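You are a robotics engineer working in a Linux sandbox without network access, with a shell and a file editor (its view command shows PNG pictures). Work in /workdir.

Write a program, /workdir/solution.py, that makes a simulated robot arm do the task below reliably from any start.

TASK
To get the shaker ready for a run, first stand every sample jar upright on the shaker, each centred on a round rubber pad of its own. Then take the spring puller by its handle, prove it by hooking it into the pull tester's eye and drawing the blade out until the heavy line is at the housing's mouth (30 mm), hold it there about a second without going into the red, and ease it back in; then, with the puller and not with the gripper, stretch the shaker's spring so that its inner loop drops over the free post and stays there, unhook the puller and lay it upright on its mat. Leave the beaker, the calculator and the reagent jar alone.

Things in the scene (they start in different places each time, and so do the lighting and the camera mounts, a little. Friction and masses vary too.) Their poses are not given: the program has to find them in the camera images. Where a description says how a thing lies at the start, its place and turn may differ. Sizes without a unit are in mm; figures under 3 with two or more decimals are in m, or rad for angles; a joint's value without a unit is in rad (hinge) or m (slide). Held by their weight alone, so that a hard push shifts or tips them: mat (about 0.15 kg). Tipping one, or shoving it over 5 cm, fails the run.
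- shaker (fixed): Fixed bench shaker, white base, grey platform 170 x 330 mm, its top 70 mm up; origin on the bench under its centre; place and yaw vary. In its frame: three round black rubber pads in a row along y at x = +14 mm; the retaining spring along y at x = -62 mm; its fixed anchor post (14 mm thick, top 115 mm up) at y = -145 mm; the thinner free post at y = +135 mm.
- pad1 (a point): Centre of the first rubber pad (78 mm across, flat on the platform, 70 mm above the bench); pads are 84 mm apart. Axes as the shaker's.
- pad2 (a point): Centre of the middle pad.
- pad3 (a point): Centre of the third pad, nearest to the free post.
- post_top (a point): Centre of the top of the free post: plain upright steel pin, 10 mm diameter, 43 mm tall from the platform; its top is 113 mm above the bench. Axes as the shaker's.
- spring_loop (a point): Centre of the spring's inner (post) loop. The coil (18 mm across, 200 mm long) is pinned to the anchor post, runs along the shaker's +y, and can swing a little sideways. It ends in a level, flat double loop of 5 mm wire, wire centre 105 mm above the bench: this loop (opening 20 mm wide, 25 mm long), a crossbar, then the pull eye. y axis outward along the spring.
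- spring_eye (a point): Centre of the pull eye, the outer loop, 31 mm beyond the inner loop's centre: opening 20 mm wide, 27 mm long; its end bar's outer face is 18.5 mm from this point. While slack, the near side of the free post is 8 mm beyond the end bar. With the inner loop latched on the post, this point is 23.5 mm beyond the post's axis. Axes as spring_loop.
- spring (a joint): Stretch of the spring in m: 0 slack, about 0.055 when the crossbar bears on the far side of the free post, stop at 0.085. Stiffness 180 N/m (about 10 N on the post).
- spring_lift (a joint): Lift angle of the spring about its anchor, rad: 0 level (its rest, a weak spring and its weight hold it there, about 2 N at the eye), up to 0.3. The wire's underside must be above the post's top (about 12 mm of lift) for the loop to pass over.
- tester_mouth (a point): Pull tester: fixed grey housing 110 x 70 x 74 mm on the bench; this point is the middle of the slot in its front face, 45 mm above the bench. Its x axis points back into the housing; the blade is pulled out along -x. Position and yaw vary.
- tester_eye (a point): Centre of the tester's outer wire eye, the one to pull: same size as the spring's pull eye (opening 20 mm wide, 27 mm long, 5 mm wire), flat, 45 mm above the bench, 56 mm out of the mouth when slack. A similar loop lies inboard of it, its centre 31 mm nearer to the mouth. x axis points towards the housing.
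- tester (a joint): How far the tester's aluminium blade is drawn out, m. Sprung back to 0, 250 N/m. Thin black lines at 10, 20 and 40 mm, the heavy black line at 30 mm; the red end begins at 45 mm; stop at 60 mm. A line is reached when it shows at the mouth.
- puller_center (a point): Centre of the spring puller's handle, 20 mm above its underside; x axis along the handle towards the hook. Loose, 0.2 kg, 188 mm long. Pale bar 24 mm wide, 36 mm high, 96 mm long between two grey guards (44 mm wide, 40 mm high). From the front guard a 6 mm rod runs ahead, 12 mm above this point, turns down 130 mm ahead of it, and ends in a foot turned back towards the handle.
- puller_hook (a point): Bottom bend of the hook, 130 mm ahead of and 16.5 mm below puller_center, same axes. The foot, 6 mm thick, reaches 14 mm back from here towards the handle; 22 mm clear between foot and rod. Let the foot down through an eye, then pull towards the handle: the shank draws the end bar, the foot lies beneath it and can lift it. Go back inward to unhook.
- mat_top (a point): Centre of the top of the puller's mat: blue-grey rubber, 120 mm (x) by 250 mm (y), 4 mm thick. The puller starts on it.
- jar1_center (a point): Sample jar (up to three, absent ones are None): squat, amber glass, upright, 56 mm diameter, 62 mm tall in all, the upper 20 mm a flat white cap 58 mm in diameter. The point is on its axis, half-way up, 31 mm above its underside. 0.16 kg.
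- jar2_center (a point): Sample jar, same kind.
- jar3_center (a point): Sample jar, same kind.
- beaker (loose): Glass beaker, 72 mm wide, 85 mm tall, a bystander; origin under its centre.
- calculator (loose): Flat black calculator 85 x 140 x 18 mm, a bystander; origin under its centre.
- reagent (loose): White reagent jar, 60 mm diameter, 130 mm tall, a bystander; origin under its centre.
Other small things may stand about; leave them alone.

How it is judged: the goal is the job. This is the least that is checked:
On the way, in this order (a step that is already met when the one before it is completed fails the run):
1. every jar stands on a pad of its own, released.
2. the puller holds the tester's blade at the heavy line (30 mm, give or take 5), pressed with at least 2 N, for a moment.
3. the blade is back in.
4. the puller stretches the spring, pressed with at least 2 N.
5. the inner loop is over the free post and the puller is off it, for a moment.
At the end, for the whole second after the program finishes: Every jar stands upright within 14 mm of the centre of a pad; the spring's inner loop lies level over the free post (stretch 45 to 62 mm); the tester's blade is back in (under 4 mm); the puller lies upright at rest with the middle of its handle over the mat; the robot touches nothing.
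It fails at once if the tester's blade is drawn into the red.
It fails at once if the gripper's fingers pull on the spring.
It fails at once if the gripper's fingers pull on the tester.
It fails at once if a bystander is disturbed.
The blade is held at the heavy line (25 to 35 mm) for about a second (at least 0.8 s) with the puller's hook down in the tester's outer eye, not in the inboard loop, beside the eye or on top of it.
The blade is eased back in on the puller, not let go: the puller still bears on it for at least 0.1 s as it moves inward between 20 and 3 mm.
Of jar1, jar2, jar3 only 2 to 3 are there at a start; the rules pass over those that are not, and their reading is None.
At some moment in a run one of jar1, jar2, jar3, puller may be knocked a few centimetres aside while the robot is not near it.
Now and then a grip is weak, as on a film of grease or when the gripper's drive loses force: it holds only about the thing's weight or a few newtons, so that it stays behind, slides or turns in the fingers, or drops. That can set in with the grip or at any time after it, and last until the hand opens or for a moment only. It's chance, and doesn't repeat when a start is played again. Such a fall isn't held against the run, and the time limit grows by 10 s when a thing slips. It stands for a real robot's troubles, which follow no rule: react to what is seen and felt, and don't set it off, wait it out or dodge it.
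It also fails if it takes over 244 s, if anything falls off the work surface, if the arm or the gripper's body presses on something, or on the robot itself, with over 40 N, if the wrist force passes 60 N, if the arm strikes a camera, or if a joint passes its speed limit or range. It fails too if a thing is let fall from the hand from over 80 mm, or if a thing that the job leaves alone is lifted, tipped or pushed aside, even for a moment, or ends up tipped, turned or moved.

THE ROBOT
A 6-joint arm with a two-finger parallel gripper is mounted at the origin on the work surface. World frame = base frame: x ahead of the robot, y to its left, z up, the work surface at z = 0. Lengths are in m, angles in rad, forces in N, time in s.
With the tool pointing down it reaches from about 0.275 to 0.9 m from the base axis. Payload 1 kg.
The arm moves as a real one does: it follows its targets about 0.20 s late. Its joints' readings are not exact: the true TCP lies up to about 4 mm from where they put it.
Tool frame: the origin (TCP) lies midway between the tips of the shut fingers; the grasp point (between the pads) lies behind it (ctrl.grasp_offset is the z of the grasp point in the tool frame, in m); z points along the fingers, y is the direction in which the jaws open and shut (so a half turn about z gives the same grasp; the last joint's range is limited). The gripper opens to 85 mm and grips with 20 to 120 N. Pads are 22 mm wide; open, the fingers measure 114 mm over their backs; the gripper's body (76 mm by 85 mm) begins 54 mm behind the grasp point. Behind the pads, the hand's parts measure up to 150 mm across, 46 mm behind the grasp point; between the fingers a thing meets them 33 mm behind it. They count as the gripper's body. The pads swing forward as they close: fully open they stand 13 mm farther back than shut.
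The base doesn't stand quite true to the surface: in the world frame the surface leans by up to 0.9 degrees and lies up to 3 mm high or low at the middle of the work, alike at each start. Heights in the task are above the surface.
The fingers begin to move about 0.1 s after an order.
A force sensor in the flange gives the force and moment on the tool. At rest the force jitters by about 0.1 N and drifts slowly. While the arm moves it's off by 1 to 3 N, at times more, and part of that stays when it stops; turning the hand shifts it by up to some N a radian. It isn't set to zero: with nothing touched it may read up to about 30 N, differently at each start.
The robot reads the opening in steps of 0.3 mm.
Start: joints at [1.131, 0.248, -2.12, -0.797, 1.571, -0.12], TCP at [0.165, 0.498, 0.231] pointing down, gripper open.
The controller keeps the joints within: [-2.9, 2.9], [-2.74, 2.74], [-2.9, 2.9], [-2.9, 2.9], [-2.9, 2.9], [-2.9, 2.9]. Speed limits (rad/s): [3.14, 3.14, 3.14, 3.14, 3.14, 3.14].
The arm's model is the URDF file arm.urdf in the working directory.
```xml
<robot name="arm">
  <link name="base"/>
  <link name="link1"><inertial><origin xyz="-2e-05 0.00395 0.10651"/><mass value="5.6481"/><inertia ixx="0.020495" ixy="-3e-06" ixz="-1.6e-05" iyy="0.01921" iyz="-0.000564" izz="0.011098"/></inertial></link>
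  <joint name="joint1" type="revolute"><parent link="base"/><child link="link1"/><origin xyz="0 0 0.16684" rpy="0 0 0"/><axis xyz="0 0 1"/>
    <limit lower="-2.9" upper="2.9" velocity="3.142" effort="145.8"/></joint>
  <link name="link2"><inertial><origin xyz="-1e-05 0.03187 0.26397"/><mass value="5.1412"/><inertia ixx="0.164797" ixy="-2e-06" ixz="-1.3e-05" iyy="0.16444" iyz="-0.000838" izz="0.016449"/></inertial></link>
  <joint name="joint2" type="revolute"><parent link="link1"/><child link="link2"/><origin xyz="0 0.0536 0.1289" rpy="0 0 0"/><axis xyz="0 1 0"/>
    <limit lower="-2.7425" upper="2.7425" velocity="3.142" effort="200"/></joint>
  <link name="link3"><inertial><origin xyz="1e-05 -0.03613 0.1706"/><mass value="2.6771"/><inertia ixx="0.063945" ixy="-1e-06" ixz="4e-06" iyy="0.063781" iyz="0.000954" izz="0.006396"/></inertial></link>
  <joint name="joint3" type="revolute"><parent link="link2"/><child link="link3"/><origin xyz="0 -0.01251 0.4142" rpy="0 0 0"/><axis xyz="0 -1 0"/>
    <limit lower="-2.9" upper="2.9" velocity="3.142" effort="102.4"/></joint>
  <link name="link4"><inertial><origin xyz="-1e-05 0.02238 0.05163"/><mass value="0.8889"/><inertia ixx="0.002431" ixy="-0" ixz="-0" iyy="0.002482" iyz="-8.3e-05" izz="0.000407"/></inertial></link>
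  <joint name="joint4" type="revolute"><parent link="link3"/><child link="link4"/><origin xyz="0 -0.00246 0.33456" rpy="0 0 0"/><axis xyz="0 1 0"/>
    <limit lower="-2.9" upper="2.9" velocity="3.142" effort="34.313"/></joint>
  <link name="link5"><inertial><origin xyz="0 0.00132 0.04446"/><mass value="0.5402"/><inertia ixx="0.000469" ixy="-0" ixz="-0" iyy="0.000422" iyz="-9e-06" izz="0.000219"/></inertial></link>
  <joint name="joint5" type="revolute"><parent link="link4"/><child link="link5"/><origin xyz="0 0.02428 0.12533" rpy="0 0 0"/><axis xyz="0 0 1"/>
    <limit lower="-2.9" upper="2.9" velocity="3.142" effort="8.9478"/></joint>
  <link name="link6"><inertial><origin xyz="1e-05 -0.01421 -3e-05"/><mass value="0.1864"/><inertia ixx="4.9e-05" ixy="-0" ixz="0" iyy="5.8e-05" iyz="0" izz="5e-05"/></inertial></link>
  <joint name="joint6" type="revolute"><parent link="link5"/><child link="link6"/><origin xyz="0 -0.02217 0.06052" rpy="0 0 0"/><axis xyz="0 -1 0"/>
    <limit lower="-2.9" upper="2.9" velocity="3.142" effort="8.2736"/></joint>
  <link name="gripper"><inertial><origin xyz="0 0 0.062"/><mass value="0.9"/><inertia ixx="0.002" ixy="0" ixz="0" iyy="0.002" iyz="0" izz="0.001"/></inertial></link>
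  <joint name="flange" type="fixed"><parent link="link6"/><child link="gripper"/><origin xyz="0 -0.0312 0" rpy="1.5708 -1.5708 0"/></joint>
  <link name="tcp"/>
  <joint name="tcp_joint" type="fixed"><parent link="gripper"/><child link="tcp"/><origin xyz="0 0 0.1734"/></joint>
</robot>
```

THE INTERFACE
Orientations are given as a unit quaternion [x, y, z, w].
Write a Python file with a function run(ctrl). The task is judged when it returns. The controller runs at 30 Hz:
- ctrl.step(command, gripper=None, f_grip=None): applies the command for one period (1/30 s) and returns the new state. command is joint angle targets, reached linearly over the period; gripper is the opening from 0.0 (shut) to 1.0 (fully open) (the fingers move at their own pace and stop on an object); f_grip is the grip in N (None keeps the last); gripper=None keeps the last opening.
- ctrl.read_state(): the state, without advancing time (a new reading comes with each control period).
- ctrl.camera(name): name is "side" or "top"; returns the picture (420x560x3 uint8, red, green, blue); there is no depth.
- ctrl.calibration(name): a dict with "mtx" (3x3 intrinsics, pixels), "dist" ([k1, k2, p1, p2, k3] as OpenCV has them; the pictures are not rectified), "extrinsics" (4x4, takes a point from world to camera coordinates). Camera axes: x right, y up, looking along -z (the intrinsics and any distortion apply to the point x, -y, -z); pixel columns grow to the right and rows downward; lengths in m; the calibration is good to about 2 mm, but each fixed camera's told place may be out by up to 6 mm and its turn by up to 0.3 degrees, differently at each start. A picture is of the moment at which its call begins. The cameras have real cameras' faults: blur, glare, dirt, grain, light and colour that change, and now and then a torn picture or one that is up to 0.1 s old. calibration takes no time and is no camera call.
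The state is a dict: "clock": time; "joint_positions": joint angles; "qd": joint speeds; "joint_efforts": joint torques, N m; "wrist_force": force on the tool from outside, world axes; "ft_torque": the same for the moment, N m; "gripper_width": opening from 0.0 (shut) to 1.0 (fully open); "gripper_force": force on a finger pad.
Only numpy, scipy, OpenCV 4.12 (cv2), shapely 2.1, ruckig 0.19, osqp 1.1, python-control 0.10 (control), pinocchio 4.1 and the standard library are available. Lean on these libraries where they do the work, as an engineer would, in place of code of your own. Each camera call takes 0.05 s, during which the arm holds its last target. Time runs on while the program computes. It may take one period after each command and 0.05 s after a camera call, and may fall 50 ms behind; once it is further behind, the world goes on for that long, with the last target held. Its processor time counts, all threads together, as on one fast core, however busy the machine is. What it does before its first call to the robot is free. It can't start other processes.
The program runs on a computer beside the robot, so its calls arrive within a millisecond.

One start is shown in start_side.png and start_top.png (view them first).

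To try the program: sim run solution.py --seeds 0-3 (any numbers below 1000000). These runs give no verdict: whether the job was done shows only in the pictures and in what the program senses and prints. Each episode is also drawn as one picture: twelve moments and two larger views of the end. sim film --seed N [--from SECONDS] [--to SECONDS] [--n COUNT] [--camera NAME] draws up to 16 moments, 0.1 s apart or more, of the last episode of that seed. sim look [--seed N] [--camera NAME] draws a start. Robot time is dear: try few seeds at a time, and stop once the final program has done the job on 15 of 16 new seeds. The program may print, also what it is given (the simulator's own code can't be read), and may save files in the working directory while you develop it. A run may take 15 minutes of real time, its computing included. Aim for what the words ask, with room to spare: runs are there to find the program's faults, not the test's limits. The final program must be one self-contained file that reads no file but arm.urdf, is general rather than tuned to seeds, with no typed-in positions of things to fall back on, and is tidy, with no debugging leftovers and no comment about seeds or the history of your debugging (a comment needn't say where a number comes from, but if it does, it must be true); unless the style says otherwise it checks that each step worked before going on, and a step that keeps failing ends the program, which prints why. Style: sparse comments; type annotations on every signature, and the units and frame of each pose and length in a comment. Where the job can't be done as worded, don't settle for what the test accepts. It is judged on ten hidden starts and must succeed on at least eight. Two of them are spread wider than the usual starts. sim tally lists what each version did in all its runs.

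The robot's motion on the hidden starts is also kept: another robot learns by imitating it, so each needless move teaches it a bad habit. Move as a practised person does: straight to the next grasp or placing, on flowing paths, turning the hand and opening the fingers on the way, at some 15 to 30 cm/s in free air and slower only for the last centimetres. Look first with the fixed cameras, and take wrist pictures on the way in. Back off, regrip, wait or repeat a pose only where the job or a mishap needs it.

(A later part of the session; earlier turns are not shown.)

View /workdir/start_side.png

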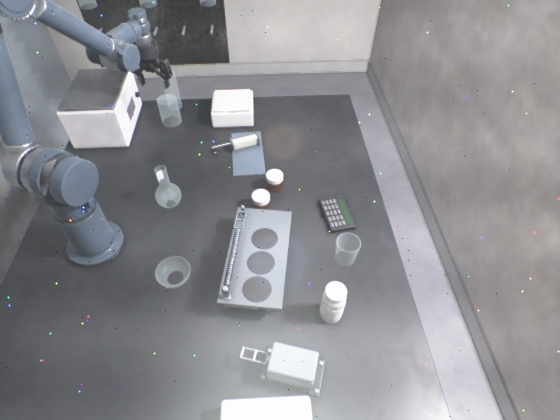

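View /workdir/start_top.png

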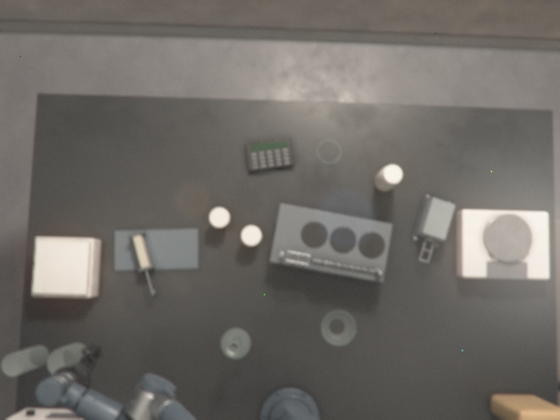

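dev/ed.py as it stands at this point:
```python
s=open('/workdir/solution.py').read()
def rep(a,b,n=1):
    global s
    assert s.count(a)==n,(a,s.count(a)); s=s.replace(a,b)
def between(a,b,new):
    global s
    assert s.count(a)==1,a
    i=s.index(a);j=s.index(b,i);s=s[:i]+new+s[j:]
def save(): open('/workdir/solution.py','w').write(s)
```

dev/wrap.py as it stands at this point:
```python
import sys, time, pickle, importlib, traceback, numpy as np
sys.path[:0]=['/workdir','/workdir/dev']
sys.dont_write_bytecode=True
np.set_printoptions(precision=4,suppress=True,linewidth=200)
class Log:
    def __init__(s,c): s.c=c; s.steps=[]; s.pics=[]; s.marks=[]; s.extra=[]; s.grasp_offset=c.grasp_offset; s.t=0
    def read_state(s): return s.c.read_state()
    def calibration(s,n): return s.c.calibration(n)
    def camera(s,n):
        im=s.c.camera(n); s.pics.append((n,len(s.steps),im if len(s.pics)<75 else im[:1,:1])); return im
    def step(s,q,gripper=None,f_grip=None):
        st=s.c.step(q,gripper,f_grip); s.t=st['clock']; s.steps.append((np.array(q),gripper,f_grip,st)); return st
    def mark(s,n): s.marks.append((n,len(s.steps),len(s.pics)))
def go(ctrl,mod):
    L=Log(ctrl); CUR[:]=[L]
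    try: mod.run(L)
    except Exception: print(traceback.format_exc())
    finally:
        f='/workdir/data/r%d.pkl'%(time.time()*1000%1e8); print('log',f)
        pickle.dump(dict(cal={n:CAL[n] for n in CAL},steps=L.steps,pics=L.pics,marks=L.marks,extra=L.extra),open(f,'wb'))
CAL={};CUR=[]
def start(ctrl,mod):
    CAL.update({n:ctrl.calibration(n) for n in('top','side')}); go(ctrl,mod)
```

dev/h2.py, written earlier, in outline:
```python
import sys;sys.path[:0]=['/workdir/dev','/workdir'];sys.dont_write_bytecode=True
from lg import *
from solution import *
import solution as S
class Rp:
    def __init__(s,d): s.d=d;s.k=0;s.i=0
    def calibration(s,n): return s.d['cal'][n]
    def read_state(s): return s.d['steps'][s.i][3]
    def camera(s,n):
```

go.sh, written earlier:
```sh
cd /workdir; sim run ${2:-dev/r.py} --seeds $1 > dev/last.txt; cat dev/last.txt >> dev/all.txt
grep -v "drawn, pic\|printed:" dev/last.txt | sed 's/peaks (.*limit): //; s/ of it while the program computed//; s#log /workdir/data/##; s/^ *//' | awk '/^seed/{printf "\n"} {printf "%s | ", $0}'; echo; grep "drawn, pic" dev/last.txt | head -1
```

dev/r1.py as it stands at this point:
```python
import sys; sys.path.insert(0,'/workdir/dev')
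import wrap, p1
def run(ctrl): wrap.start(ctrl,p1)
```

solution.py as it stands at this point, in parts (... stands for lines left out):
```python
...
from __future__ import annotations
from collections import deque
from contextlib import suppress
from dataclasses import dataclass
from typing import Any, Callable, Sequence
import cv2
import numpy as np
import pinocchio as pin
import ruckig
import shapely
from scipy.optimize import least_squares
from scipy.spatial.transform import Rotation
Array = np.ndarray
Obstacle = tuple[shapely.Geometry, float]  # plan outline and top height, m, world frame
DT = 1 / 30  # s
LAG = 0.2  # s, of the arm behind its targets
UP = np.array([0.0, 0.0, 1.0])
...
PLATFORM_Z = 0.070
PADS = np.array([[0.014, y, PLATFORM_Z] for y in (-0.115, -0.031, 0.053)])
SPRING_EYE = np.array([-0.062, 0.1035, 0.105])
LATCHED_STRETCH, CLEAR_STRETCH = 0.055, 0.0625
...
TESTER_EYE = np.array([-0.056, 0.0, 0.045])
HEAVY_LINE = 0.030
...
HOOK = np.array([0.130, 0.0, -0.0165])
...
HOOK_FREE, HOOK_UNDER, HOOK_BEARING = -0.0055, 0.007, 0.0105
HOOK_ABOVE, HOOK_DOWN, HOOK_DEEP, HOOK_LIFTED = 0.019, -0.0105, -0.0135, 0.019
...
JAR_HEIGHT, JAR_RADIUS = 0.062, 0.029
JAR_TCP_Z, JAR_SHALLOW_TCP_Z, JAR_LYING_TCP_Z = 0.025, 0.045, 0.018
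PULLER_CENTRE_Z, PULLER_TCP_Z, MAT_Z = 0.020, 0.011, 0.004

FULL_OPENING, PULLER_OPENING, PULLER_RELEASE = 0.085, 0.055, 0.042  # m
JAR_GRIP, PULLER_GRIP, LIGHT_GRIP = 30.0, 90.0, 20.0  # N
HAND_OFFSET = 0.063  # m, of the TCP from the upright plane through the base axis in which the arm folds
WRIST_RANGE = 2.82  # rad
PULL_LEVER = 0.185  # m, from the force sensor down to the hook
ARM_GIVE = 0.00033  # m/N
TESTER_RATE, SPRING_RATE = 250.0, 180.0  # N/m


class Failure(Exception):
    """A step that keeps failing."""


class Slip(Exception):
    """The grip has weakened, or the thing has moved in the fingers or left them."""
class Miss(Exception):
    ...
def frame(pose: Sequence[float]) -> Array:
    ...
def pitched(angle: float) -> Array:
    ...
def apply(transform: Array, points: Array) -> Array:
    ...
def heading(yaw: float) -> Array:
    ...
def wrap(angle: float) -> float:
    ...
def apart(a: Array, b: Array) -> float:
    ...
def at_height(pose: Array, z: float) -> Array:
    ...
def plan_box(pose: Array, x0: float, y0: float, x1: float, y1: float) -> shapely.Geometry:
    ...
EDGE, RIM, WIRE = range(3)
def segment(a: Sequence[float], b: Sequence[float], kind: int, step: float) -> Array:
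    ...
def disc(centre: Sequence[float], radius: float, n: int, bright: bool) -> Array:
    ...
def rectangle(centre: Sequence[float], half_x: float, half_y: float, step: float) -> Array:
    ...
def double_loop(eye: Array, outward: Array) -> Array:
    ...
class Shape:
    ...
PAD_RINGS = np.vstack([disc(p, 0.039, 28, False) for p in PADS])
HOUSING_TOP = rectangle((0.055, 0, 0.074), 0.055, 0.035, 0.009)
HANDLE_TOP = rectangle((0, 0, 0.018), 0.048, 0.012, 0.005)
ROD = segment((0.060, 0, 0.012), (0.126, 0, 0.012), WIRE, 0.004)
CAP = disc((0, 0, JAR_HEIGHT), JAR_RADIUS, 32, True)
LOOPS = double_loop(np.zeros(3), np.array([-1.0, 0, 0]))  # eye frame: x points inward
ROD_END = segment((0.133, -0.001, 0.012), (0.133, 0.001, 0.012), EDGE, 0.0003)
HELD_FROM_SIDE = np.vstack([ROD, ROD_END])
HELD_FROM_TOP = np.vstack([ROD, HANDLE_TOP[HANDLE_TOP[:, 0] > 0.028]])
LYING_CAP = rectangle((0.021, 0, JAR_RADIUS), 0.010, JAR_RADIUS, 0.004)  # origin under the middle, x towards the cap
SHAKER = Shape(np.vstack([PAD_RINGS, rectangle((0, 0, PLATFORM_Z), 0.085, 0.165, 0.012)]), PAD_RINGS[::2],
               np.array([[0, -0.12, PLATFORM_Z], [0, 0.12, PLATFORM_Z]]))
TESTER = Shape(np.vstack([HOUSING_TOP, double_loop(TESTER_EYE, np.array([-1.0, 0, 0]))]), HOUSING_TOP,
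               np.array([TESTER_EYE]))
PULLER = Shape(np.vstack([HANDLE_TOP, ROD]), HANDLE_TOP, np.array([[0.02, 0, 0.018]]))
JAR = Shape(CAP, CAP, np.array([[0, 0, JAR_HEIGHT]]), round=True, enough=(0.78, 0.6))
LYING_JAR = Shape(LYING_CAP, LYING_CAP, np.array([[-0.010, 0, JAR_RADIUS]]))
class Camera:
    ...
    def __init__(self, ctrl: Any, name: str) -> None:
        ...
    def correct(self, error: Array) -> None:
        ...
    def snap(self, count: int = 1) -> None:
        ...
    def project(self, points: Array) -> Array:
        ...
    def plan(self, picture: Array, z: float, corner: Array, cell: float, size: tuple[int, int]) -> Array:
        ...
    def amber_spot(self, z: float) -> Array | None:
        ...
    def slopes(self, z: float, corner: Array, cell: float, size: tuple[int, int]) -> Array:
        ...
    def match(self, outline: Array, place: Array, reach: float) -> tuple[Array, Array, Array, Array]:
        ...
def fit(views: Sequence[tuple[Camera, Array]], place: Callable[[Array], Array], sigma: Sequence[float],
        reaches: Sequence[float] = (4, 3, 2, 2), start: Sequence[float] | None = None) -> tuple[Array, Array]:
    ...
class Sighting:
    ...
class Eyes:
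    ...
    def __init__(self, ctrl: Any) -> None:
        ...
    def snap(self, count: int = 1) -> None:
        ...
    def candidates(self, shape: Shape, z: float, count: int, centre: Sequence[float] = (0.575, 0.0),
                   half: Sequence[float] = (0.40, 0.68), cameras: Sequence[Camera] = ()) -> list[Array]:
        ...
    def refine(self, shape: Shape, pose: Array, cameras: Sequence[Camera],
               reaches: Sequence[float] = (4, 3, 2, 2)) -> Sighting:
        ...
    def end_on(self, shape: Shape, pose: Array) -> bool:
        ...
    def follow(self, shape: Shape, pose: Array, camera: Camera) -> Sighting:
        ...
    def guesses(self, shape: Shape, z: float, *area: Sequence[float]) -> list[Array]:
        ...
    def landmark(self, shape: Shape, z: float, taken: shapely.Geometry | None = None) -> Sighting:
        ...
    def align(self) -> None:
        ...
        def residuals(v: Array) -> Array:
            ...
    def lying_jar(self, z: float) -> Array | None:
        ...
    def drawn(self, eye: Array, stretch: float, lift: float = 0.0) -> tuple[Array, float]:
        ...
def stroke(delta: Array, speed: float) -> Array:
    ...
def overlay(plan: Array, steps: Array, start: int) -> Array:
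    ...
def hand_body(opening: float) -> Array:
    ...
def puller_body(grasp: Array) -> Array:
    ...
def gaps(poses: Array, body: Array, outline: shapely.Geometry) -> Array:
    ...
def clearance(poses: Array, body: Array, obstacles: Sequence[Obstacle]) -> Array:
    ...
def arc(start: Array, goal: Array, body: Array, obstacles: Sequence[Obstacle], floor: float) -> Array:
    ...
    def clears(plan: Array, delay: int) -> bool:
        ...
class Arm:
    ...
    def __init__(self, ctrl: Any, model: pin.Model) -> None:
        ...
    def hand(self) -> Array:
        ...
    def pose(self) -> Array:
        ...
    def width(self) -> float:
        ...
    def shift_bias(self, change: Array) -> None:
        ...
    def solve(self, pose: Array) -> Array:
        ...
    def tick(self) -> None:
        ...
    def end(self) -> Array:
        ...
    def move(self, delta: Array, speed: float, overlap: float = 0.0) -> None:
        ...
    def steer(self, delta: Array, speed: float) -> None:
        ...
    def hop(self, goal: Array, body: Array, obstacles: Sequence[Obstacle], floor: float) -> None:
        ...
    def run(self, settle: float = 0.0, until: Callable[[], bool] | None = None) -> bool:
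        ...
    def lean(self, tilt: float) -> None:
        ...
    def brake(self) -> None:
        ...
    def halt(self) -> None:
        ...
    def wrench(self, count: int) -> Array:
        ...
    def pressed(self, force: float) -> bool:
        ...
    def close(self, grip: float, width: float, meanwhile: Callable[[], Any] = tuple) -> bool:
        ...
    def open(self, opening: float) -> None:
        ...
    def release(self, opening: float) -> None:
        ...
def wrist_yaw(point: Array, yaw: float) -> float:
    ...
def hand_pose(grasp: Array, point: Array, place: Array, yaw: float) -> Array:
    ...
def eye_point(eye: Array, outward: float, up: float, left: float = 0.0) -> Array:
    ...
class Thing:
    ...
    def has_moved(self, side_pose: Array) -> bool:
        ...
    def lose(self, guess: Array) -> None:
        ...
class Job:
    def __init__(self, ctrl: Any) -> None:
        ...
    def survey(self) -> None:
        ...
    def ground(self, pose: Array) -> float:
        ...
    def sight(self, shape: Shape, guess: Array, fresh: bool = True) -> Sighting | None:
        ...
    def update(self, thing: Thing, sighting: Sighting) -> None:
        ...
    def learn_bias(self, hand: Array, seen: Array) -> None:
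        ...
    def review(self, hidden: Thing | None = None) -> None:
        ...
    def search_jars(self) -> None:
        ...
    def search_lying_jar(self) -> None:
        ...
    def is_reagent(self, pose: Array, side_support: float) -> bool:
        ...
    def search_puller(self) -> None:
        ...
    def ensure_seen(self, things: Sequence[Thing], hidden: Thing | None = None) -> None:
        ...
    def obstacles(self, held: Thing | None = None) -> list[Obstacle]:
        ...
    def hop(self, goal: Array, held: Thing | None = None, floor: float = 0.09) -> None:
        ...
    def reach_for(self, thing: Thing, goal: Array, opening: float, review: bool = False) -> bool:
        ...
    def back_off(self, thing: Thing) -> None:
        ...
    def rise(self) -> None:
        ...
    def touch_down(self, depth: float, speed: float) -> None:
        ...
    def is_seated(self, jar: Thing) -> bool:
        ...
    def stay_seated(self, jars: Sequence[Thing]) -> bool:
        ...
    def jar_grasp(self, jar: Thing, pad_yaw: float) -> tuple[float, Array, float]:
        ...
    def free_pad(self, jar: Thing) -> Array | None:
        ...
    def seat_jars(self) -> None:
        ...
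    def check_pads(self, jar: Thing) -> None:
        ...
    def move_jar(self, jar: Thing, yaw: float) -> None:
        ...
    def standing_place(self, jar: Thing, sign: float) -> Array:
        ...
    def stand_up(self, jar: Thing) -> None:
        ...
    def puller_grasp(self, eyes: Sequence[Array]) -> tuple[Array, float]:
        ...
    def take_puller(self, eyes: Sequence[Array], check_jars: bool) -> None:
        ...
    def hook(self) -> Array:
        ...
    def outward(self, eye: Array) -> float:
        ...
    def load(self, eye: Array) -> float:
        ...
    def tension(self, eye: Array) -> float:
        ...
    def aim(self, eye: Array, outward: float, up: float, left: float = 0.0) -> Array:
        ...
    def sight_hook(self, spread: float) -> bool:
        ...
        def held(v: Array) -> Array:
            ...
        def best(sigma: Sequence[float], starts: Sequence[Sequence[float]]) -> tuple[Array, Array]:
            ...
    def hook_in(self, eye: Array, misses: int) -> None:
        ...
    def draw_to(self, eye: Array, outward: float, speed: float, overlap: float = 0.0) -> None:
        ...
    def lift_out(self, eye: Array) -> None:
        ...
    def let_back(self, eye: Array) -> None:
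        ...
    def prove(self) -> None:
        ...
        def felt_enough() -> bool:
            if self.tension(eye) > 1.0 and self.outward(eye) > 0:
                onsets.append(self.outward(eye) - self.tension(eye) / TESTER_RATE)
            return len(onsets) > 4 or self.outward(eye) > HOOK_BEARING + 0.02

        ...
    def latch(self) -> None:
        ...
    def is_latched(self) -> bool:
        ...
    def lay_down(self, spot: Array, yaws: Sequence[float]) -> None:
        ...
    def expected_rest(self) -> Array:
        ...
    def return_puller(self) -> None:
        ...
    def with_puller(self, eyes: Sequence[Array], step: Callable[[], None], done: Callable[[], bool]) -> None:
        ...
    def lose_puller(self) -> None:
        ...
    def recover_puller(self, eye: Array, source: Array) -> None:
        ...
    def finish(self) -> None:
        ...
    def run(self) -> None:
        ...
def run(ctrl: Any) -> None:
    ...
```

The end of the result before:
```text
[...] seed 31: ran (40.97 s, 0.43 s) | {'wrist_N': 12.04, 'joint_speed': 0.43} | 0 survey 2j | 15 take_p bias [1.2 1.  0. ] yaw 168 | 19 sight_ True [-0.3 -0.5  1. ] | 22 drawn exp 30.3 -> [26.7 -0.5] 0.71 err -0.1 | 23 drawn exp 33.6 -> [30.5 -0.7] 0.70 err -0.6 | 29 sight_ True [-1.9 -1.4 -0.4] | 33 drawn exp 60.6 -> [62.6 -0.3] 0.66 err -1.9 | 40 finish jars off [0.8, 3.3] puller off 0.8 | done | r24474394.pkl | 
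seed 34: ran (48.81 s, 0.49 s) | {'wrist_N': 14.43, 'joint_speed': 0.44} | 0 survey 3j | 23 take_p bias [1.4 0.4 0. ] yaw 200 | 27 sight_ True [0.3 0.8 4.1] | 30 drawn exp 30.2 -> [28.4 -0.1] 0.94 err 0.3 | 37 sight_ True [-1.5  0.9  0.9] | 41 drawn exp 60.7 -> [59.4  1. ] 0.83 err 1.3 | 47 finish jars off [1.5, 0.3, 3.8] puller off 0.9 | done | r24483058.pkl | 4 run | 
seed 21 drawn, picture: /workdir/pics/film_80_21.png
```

```bash
cd /workdir; cat > dev/wk.py <<'E'
import glob,pickle,numpy as np,sys
n=0
for f in sorted(glob.glob('/workdir/data/r*.pkl')):
    try: S=pickle.load(open(f,'rb'))['steps']
    except Exception: continue
    if len(S)<100: continue
    n+=1;t0=None;weak=None
    for q,g,fg,st in S:
        t,gf,w=st['clock'],st['gripper_force'],st['gripper_width']*85
        if g==0 and t0 is None and gf>.3*fg and fg>20: t0=t;w0=w;hi=0
        if t0 is None: continue
        hi=max(hi,gf)
        if g==0 and weak is None and t-t0>.1 and gf<.65*fg: weak=t;lo=gf
        if weak and (gf>.8*fg or g>0 or w<w0-6):
            print(f[-12:-4],'jar' if w0>40 else 'PULLER','onset %.2f dur %.2f'%(weak-t0,t-weak),'rec' if gf>.8*fg and g==0 else 'open' if g>0 else 'LOST',end=' | ');weak=None
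            if w<w0-6: t0=None
        if g>0: t0=None
print(n)
E
python3 dev/wk.py
```

```text
22360969 jar onset 0.27 dur 0.60 rec | 22364589 jar onset 0.27 dur 0.80 LOST | 22987697 jar onset 0.93 dur 0.07 rec | 22988930 PULLER onset 0.27 dur 0.50 rec | 23120193 PULLER onset 0.27 dur 0.50 rec | 23138139 PULLER onset 0.27 dur 0.47 rec | 23195878 jar onset 0.23 dur 1.07 open | 23435720 jar onset 1.33 dur 0.13 rec | 23435720 jar onset 0.27 dur 1.03 open | 23470500 jar onset 0.60 dur 0.07 rec | 23510744 jar onset 1.00 dur 0.07 rec | 23525861 PULLER onset 0.37 dur 0.07 rec | 23528901 PULLER onset 0.27 dur 0.07 rec | 23541499 jar onset 1.47 dur 0.10 rec | 23843006 jar onset 0.27 dur 1.03 open | 23850935 jar onset 2.83 dur 0.10 open | 23987442 jar onset 0.23 dur 1.07 open | 23999094 PULLER onset 0.30 dur 0.07 rec | 24065708 jar onset 0.23 dur 1.07 open | 24117114 jar onset 0.30 dur 1.07 open | 24117114 jar onset 0.27 dur 1.03 open | 51
```

```bash
cd /workdir; python3 - <<'E'
import sys;sys.path.insert(0,'dev');sys.dont_write_bytecode=True
from ed import *
rep("onsets.append(self.outward(eye) - self.tension(eye) / TESTER_RATE)","onsets.append(self.outward(eye) - (self.tension(eye) - TESTER_DRAG) / TESTER_RATE)")
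rep("250.0, 180.0  # N/m\n","250.0, 180.0  # N/m\nTESTER_DRAG = 0.5  # N, felt on top of the spring's pull while the blade is being drawn\n")
save()
E
cat > dev/inj.py <<'E'
import sys; sys.path.insert(0,'/workdir/dev')
import wrap, r, numpy as np
S=r.S
def make(events):
    # (mark name, nth occurrence after the previous event, delay s, kind)
    ev=list(events);st={'from':0,'until':-1,'kind':None}
    step=wrap.Log.step
    def f(s,q,g=None,fg=None):
        if ev:
            n,k,dl,kind=ev[0];ms=[m for m in s.marks[st['from']:] if m[0]==n]
            if len(ms)>=k and len(s.steps)-ms[k-1][1]>=dl*30:
                print('INJECT',n,dl,kind,'%.1f'%s.t);ev.pop(0);st.update({'from':len(s.marks),'until':len(s.steps)+(9 if kind=='drop' else 3),'kind':kind,'w':s.steps[-1][3]['gripper_width']})
        on=len(s.steps)<st['until']
        o=step(s,q,st['w']+.03 if on and st['kind']=='drop' else g,fg)
        if on: o=dict(o);o['gripper_force']=fg if st['kind']=='drop' else 12.
        return o
    wrap.Log.step=f
    return r.run
E
cat > dev/i1.py <<'E'
import sys; sys.path.insert(0,'/workdir/dev')
import inj
run=inj.make([('hook_in',1,1.3,'weak'),('hook_in',1,3.0,'weak'),('prove',1,1.2,'weak'),('lift_out',2,2.5,'weak'),('latch',1,2.0,'weak'),('latch',1,3.3,'weak')])
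E
cat > dev/i2.py <<'E'
import sys; sys.path.insert(0,'/workdir/dev')
import inj,random
run=inj.make([('move_jar',2,random.SystemRandom().uniform(1.0,2.2),'drop'),('hook_in',1,random.SystemRandom().uniform(.6,3.2),'drop')])
E
sh dev/go.sh 40,41 dev/i1.py; sh dev/go.sh 42-45 dev/i2.py
```

```text

seed 40: ran (41.38 s, 0.72 s) | {'wrist_N': 14.18, 'joint_speed': 0.34} | 0 survey 3j | 9.3 glance jar 0.52 14 | 10 reach_ stopped short [621.1 202.7   0.    0. ] | 22 reach_ stopped short [ 416.7  331.6   24.  2942.3] | 31 take_p bias [1.  3.3 0. ] yaw 169 | INJECT hook_in 1.3 weak 32.0 | puller slipped: the grip weakened | 32.1 recover_puller | 35.6 back_off | stopped: a jar or the puller cannot be found in a state in which it can be picked up | r24580229.pkl | 
seed 41: stopped at 80.70 s: the force at the wrist passed 60 N (80.7 s, 0.56 s) | {'wrist_N': 60.07, 'joint_speed': 0.9} | 0 survey 2j | 16 take_p bias [-2.2  3.6  0. ] yaw 22 | INJECT hook_in 1.3 weak 17.5 | puller slipped: the grip weakened | 17.6 recover_puller | 21.0 back_off | 26 take_p bias [-2.7  3.   0. ] yaw 139 | INJECT hook_in 3.0 weak 28.8 | puller slipped: the grip weakened | 28.9 recover_puller | 32.0 back_off | 35 take_p bias [-2.8  2.6  0. ] yaw -20 | 37 sight_ True [-0.5  0.4 -1.5] | INJECT prove 1.2 weak 39.7 | puller slipped: the grip weakened | 39.8 recover_puller | 39.8 let_back | 46.3 back_off | 49 take_p bias [-2.9  2.4  0. ] yaw -20 | 51 sight_ True [ 0.1  0.6 -1.2] | 54 drawn exp 29.8 -> [28.7 -0.2] 0.92 err 1.8 | INJECT lift_out 2.5 weak 59.1 | puller slipped: the grip weakened | 59.2 recover_puller | 62.9 back_off | 69 take_p bias [-2.2  2.8  0. ] yaw 95 | 72 sight_ True [0.1 1.3 1. ] | INJECT latch 2.0 weak 75.1 | puller slipped: the grip weakened | 75.1 recover_puller | 75.1 let_back | 78.5 back_off | r24613407.pkl | 2 run | 
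seed 40 drawn, picture: /workdir/pics/film_82_40.png

seed 42: stopped at 27.12 s: the force at the wrist passed 60 N (27.12 s, 0.46 s) | {'wrist_N': 67.11, 'joint_speed': 0.98} | 0 survey 3j | INJECT move_jar 1.78745570542265 drop 12.4 | jar slipped: the grip weakened | 13.1 glance jar 0.19 9 | 14 reach_ stopped short [307.9  18.2   0.    0. ] | 15.0 glance jar 0.36 4 | 18 reach_ stopped short [308.   18.3   0.    0. ] | 27.0 back_off | r24651169.pkl | 
seed 43: ran (149.93 s, 0.7 s) | {'wrist_N': 17.33, 'joint_speed': 0.49} | 0 survey 3j | INJECT move_jar 1.1121174663172937 drop 11.3 | jar slipped: the grip weakened | jar slipped: it left the fingers | 11.8 back_off | 28 take_p bias [3.9 2.4 0. ] yaw 163 | INJECT hook_in 2.556692651820717 drop 30.2 | puller slipped: the grip weakened | 30.5 recover_puller | 30.7 back_off | 34 take_p bias [3.3 2.1 0. ] yaw -61 | 36 sight_ False [0. 0. 0.] | the hook landed on the wire | the hook landed on the wire | the hook landed on the wire | the hook landed on the wire | the hook landed on the wire | the hook landed on the wire | puller slipped: the hook will not go into the eye | 45.6 recover_puller | 45.6 let_back | 49.4 back_off | 53 take_p bias [3.9 3.6 0. ] yaw -21 | 54 sight_ True [-5.   1.2 -1. ] | the hook landed on the wire | the hook landed on the wire | the hook landed on the wire | the hook landed on the wire | the hook landed on the wire | the hook landed on the wire | puller slipped: the hook will not go into the eye | 64.1 recover_puller | 64.1 let_back | 67.8 back_off | 78 take_p bias [3.9 3.8 0. ] yaw -20 | 79 sight_ False [0. 0. 0.] | the hook landed on the wire | the hook landed on the wire | the hook landed on the wire | the hook landed on the wire | the hook landed on the wire | the hook landed on the wire | puller slipped: the hook will not go into the eye | 88.9 recover_puller | 88.9 let_back | 92.7 back_off | 96 take_p bias [4. 4. 0.] yaw -21 | 98 sight_ True [-4.2  1.  -0.6] | the hook landed on the wire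 | the hook landed on the wire | the hook landed on the wire | the hook landed on the wire | the hook landed on the wire | the hook landed on the wire | puller slipped: the hook will not go into the eye | 107.2 recover_puller | 107.2 let_back | 110.9 back_off | 114 take_p bias [4.1 4.2 0. ] yaw -21 | 116 sight_ False [0. 0. 0.] | the hook landed on the wire | the hook landed on the wire | the hook landed on the wire | the hook landed on the wire | the hook landed on the wire | the hook landed on the wire | puller slipped: the hook will not go into the eye | 125.2 recover_puller | 125.2 let_back | 128.9 back_off | 132 take_p bias [4.1 4.2 0. ] yaw -21 | 134 sight_ True [-0.9  0.6 -0.6] | the hook landed on the wire | the hook landed on the wire | the hook landed on the wire | the hook landed on the wire | the hook landed on the wire | the hook landed on the wire | puller slipped: the hook will not go into the eye | 143.4 recover_puller | 143.4 let_back | 147.1 back_off | stopped: the puller keeps slipping or missing the eye | r24751358.pkl | 
seed 44: ran (92.09 s, 0.74 s) | {'wrist_N': 18.61, 'joint_speed': 0.4} | 0 survey 2j | INJECT move_jar 2.121462164317796 drop 11.2 | jar slipped: the grip weakened | 15 take_p bias [ 2.9 -1.2  0. ] yaw 160 | INJECT hook_in 2.642543017582208 drop 17.5 | puller slipped: the grip weakened | 17.9 recover_puller | 18.0 back_off | 21 take_p bias [ 2.9 -1.2  0. ] yaw 1 | puller slipped: the grip weakened | 21.1 recover_puller | 21.1 let_back | 23.3 back_off | 27 take_p bias [2.9 3.1 0. ] yaw 1 | 28 sight_ True [-5.3  0.4 -1.9] | the hook landed on the wire | the hook landed on the wire | the hook landed on the wire | the hook landed on the wire | the hook landed on the wire | the hook landed on the wire | puller slipped: the hook will not go into the eye | 38.1 recover_puller | 38.1 let_back | 42.0 back_off | 45 take_p bias [2.9 3.2 0. ] yaw -1 | puller slipped: it has turned in the fingers | 46.9 recover_puller | 46.9 let_back | 52.1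 back_off | 55 take_p bias [2.9 3.3 0. ] yaw -1 | puller slipped: it has turned in the fingers | 57.1 recover_puller | 57.1 let_back | 62.3 back_off | 65 take_p bias [2.9 3.3 0. ] yaw -1 | puller slipped: it has turned in the fingers | 67.2 recover_puller | 67.2 let_back | 72.5 back_off | 82 take_p bias [2.9 1.2 0. ] yaw 1 | puller slipped: it has turned in the fingers | 84.1 recover_puller | 84.1 let_back | 89.3 back_off | stopped: the puller keeps slipping or missing the eye | r24715206.pkl | 
seed 45: ran (63.18 s, 0.68 s) | {'wrist_N': 17.1, 'joint_speed': 0.54} | 0 survey 2j | INJECT move_jar 1.343954630647148 drop 11.8 | jar slipped: the grip weakened | jar slipped: it left the fingers | 12.2 back_off | 14.3 glance jar 0.52 3 | 22 take_p bias [0.9 2.4 0. ] yaw 181 | INJECT hook_in 1.371467579662505 drop 23.3 | puller slipped: the grip weakened | 23.6 recover_puller | 23.8 back_off | 26 take_p bias [-0.4  0.7  0. ] yaw 143 | 30 sight_ True [-3.7  0.4  1.3] | 33 drawn exp 29.9 -> [29.6 -0.1] 0.89 err 0.4 | 40 sight_ True [-4.3  0.4  1.4] | 44 drawn exp 61.1 -> [60.  -0.7] 0.87 err 1.1 | 62 finish jars off [4.7, 1.2] puller off 6.9 | done | r24680353.pkl | 4 run | 
seed 42 drawn, picture: /workdir/pics/film_86_42.png
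```

```bash
cd /workdir; python3 - <<'E'
import cv2,numpy as np
im=[cv2.imread(f'pics/film_{s}.png')[675:] for s in('82_40','82_41','86_42','86_43','86_44')]
cv2.imwrite('pics/z1.png',np.vstack([np.hstack([i[80:420,80:520],i[40:380,700:1050]]) for i in im[:3]]))
a=cv2.imread('pics/z1.png');b=np.vstack([np.hstack([i[80:420,80:520],i[90:430,700:1050]]) for i in im[3:]]);b=np.vstack([b,b[:340]*0]);cv2.imwrite('pics/z1.png',np.hstack([a,b]))
E
sim film --seed 43 --from 29.8 --to 38 --n 8 --camera side; sim film --seed 42 --from 12 --to 27 --n 8 --camera side;  sim film --seed 41 --from 74 --to 80.7 --n 8 --camera side; python3 -c "
import cv2,glob,numpy as np
cv2.imwrite('pics/z.png',np.vstack([cv2.imread(sorted(glob.glob(f'pics/part_*_{s}.png'))[-1]) for s in(43,42,41)]))"
```

View /workdir/pics/z1.png

View /workdir/pics/z.png

```text
picture: /workdir/pics/part_2_43.png
picture: /workdir/pics/part_3_42.png
picture: /workdir/pics/part_4_41.png
```

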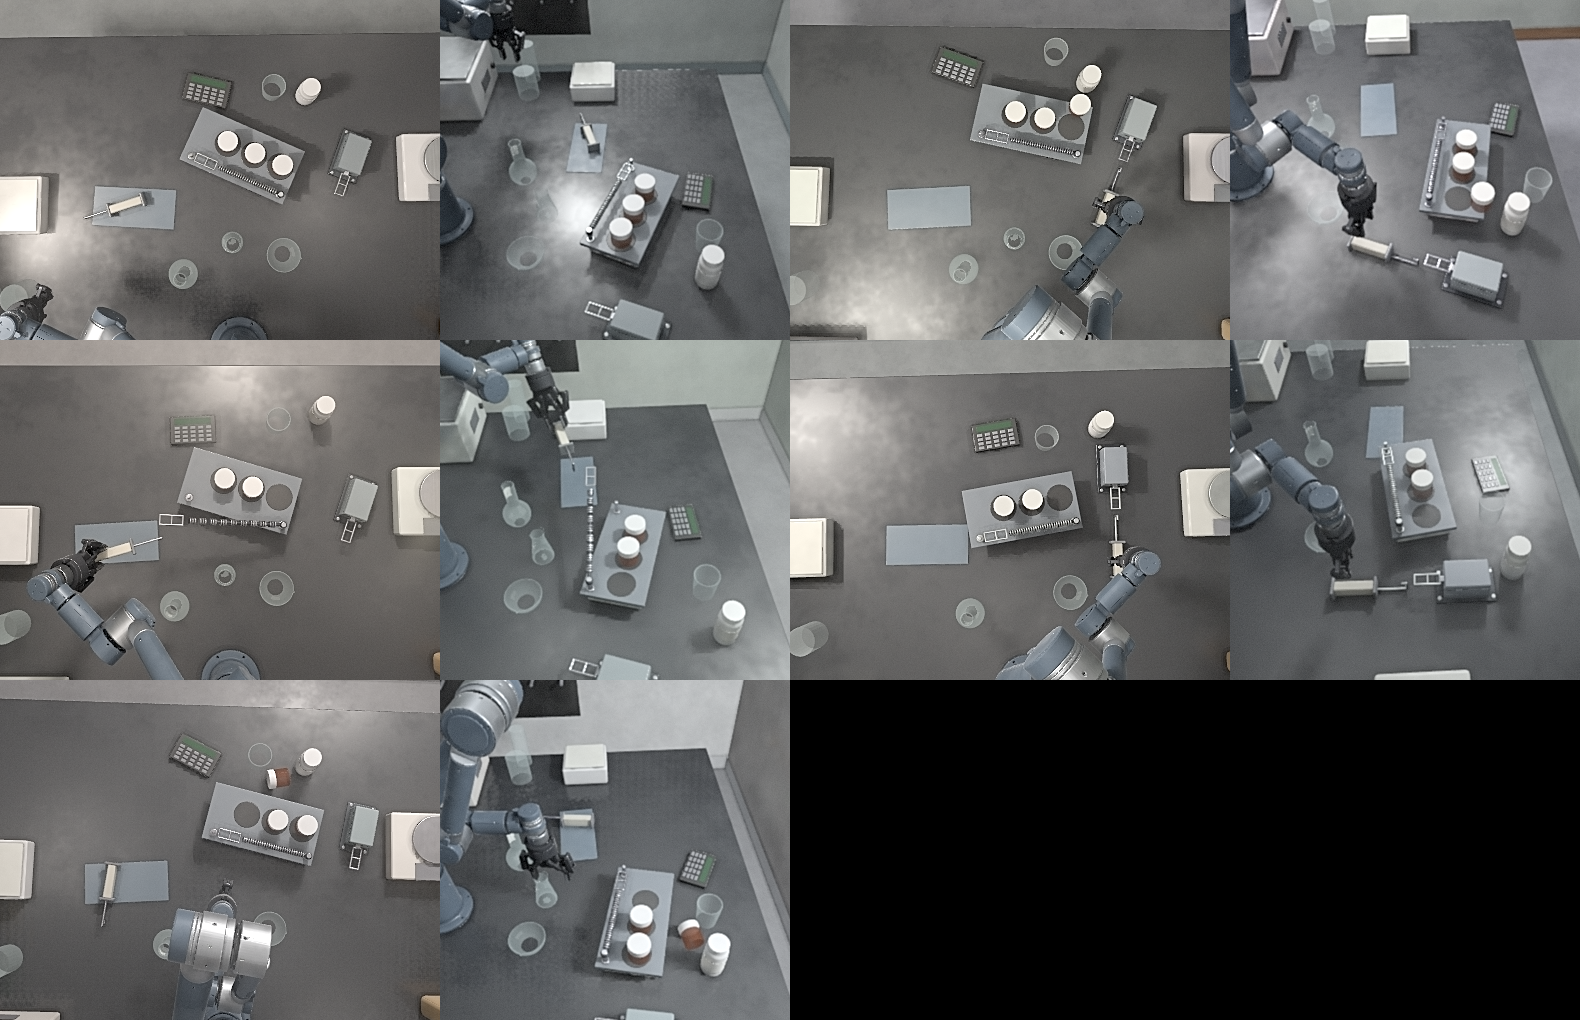

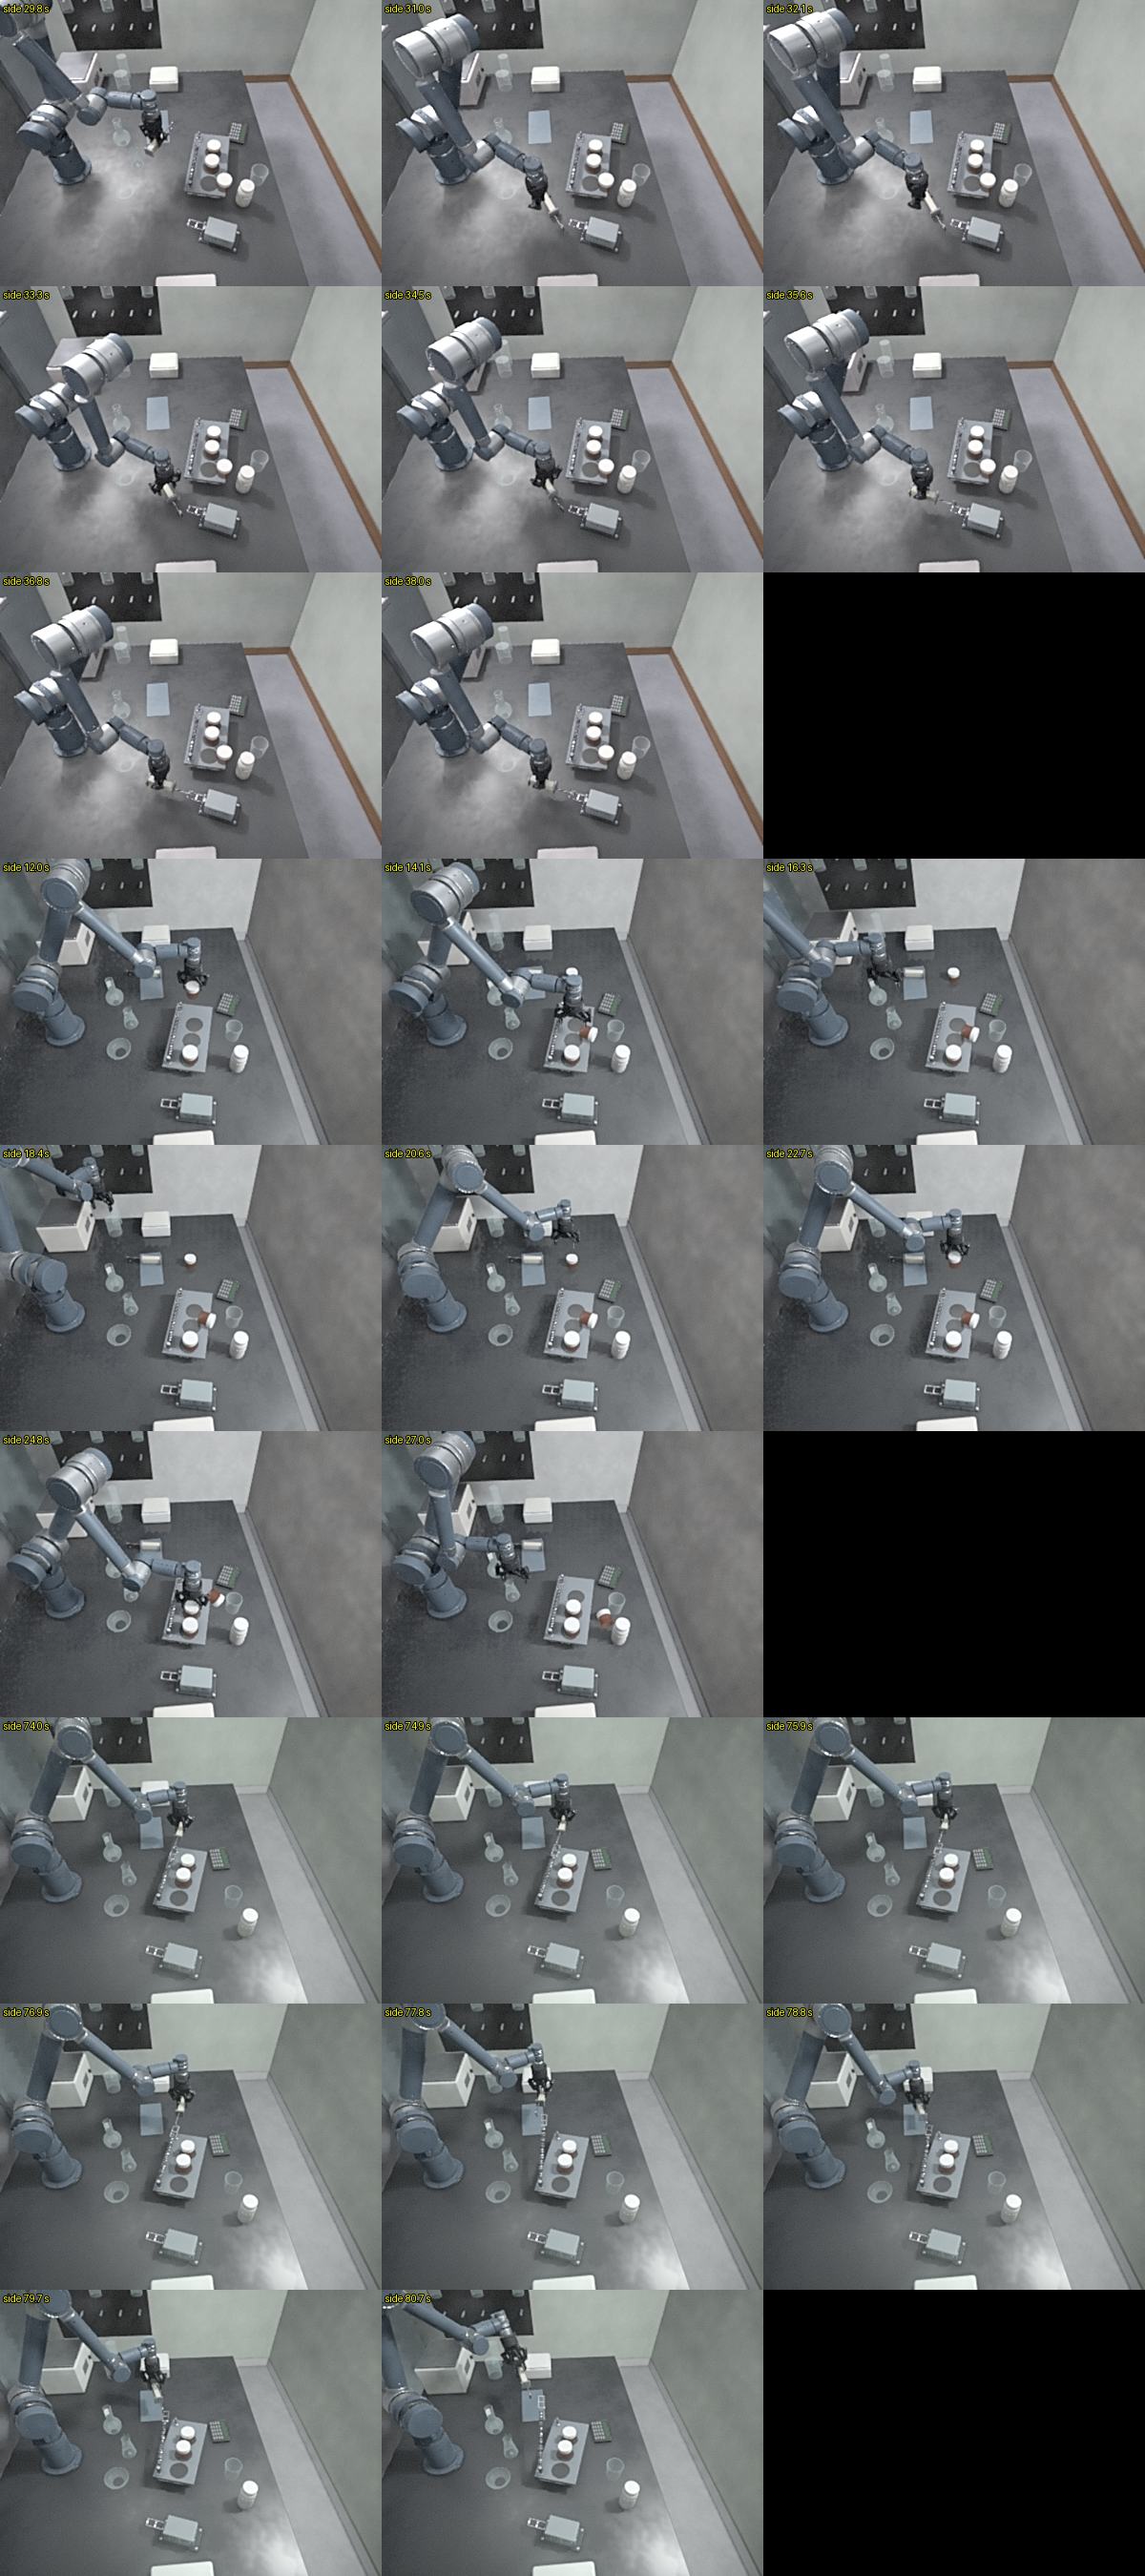

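```bash
cd /workdir; cat > dev/t6.py <<'E'
import sys;sys.path[:0]=['dev','.'];sys.dont_write_bytecode=True
from h2 import *
import glob
np.set_printoptions(precision=2)
def lv(cam,p):
    u=cam.project(apply(frame(p),np.vstack([disc((0,0,.062),r,8,True)[:,:3] for r in(.008,.018)]))).astype(np.float32)
    return cv2.remap(cam.grey,u[None],None,cv2.INTER_LINEAR)[0]
jar=[];oth=[];late=[]
for f in sorted(glob.glob('data/r*.pkl'))[12:]:
    try: d=pickle.load(open(f,'rb'))
    except Exception: continue
    c=Rp(d);J=Job(c);e=J.eyes;ref=[max(np.median(lv(k,j.pose)) for j in J.jars) for k in e.cameras]
    jar+=[[np.percentile(lv(k,j.pose),25)/r for k,r in zip(e.cameras,ref)] for j in J.jars]
    for g in e.candidates(JAR,0,12):
        s=e.refine(JAR,g,[e.top])
        if s.support[0]>.55 and min(apart(s.pose,j.pose) for j in J.jars)>.03 and s.pose[1]>-.12: oth.append((s.support[0],np.percentile(lv(e.top,s.pose),25)/ref[0],np.percentile(lv(e.side,s.pose),25)/ref[1],*s.pose[:2]))
    for k,p in enumerate(d['pics'][6:60]):
        if p[0]=='top':
            c.k=k+6;e.top.snap()
            for q in [j.pose for j in J.jars]+[np.r_[x,0] for x in J.pads]:
                s=e.refine(JAR,q,[e.top])
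                if s.support[0]>.8: late.append(np.percentile(lv(e.top,s.pose),25)/ref[0])
print(np.min(jar,0),np.percentile(late,[0,.5,1,5,50]));oth=np.array(oth);print(oth[np.argsort(-oth[:,1])][:8]);print(oth[np.argsort(-oth[:,0])][:8])
d=load(24580229);c=Rp(d);J=Job(c);c.k=len(d['pics'])-4;J.eyes.snap(2);e=J.eyes
for g in e.guesses(PULLER,.024,J.puller.pose[:2],(.14,.14))[:6]: print(g,[e.refine(PULLER,g,[k]).support for k in e.cameras])
E
python3 dev/t6.py
```

```text
[0.88 0.91] [0.57 0.61 0.64 0.86 1.  ]
[[0.86 0.56 0.8  0.3  0.02]
 [0.79 0.51 0.96 0.3  0.02]
 [0.79 0.51 0.96 0.3  0.02]
 [0.85 0.44 0.78 0.3  0.02]
 [0.86 0.43 0.56 0.3  0.02]
 [0.82 0.43 0.63 0.31 0.01]
 [0.77 0.43 0.36 0.31 0.02]
 [0.87 0.43 0.51 0.3  0.02]]
[[0.93 0.35 0.7  0.3  0.02]
 [0.92 0.37 0.67 0.31 0.02]
 [0.92 0.36 0.48 0.3  0.01]
 [0.92 0.36 0.48 0.3  0.01]
 [0.92 0.34 0.53 0.3  0.02]
 [0.9  0.4  0.57 0.3  0.02]
 [0.9  0.39 0.68 0.3  0.02]
 [0.9  0.39 0.66 0.3  0.02]]
[0.42 0.33 0.02 1.83] [array([0.72]), array([0.89])]
[ 0.42  0.33  0.02 -1.31] [array([0.64]), array([0.66])]
[0.37 0.35 0.02 1.57] [array([0.35]), array([0.57])]
[ 0.37  0.35  0.02 -1.57] [array([0.35]), array([0.47])]
[0.37 0.31 0.02 1.7 ] [array([0.3]), array([0.32])]
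[ 0.37  0.31  0.02 -1.44] [array([0.3]), array([0.35])]
```

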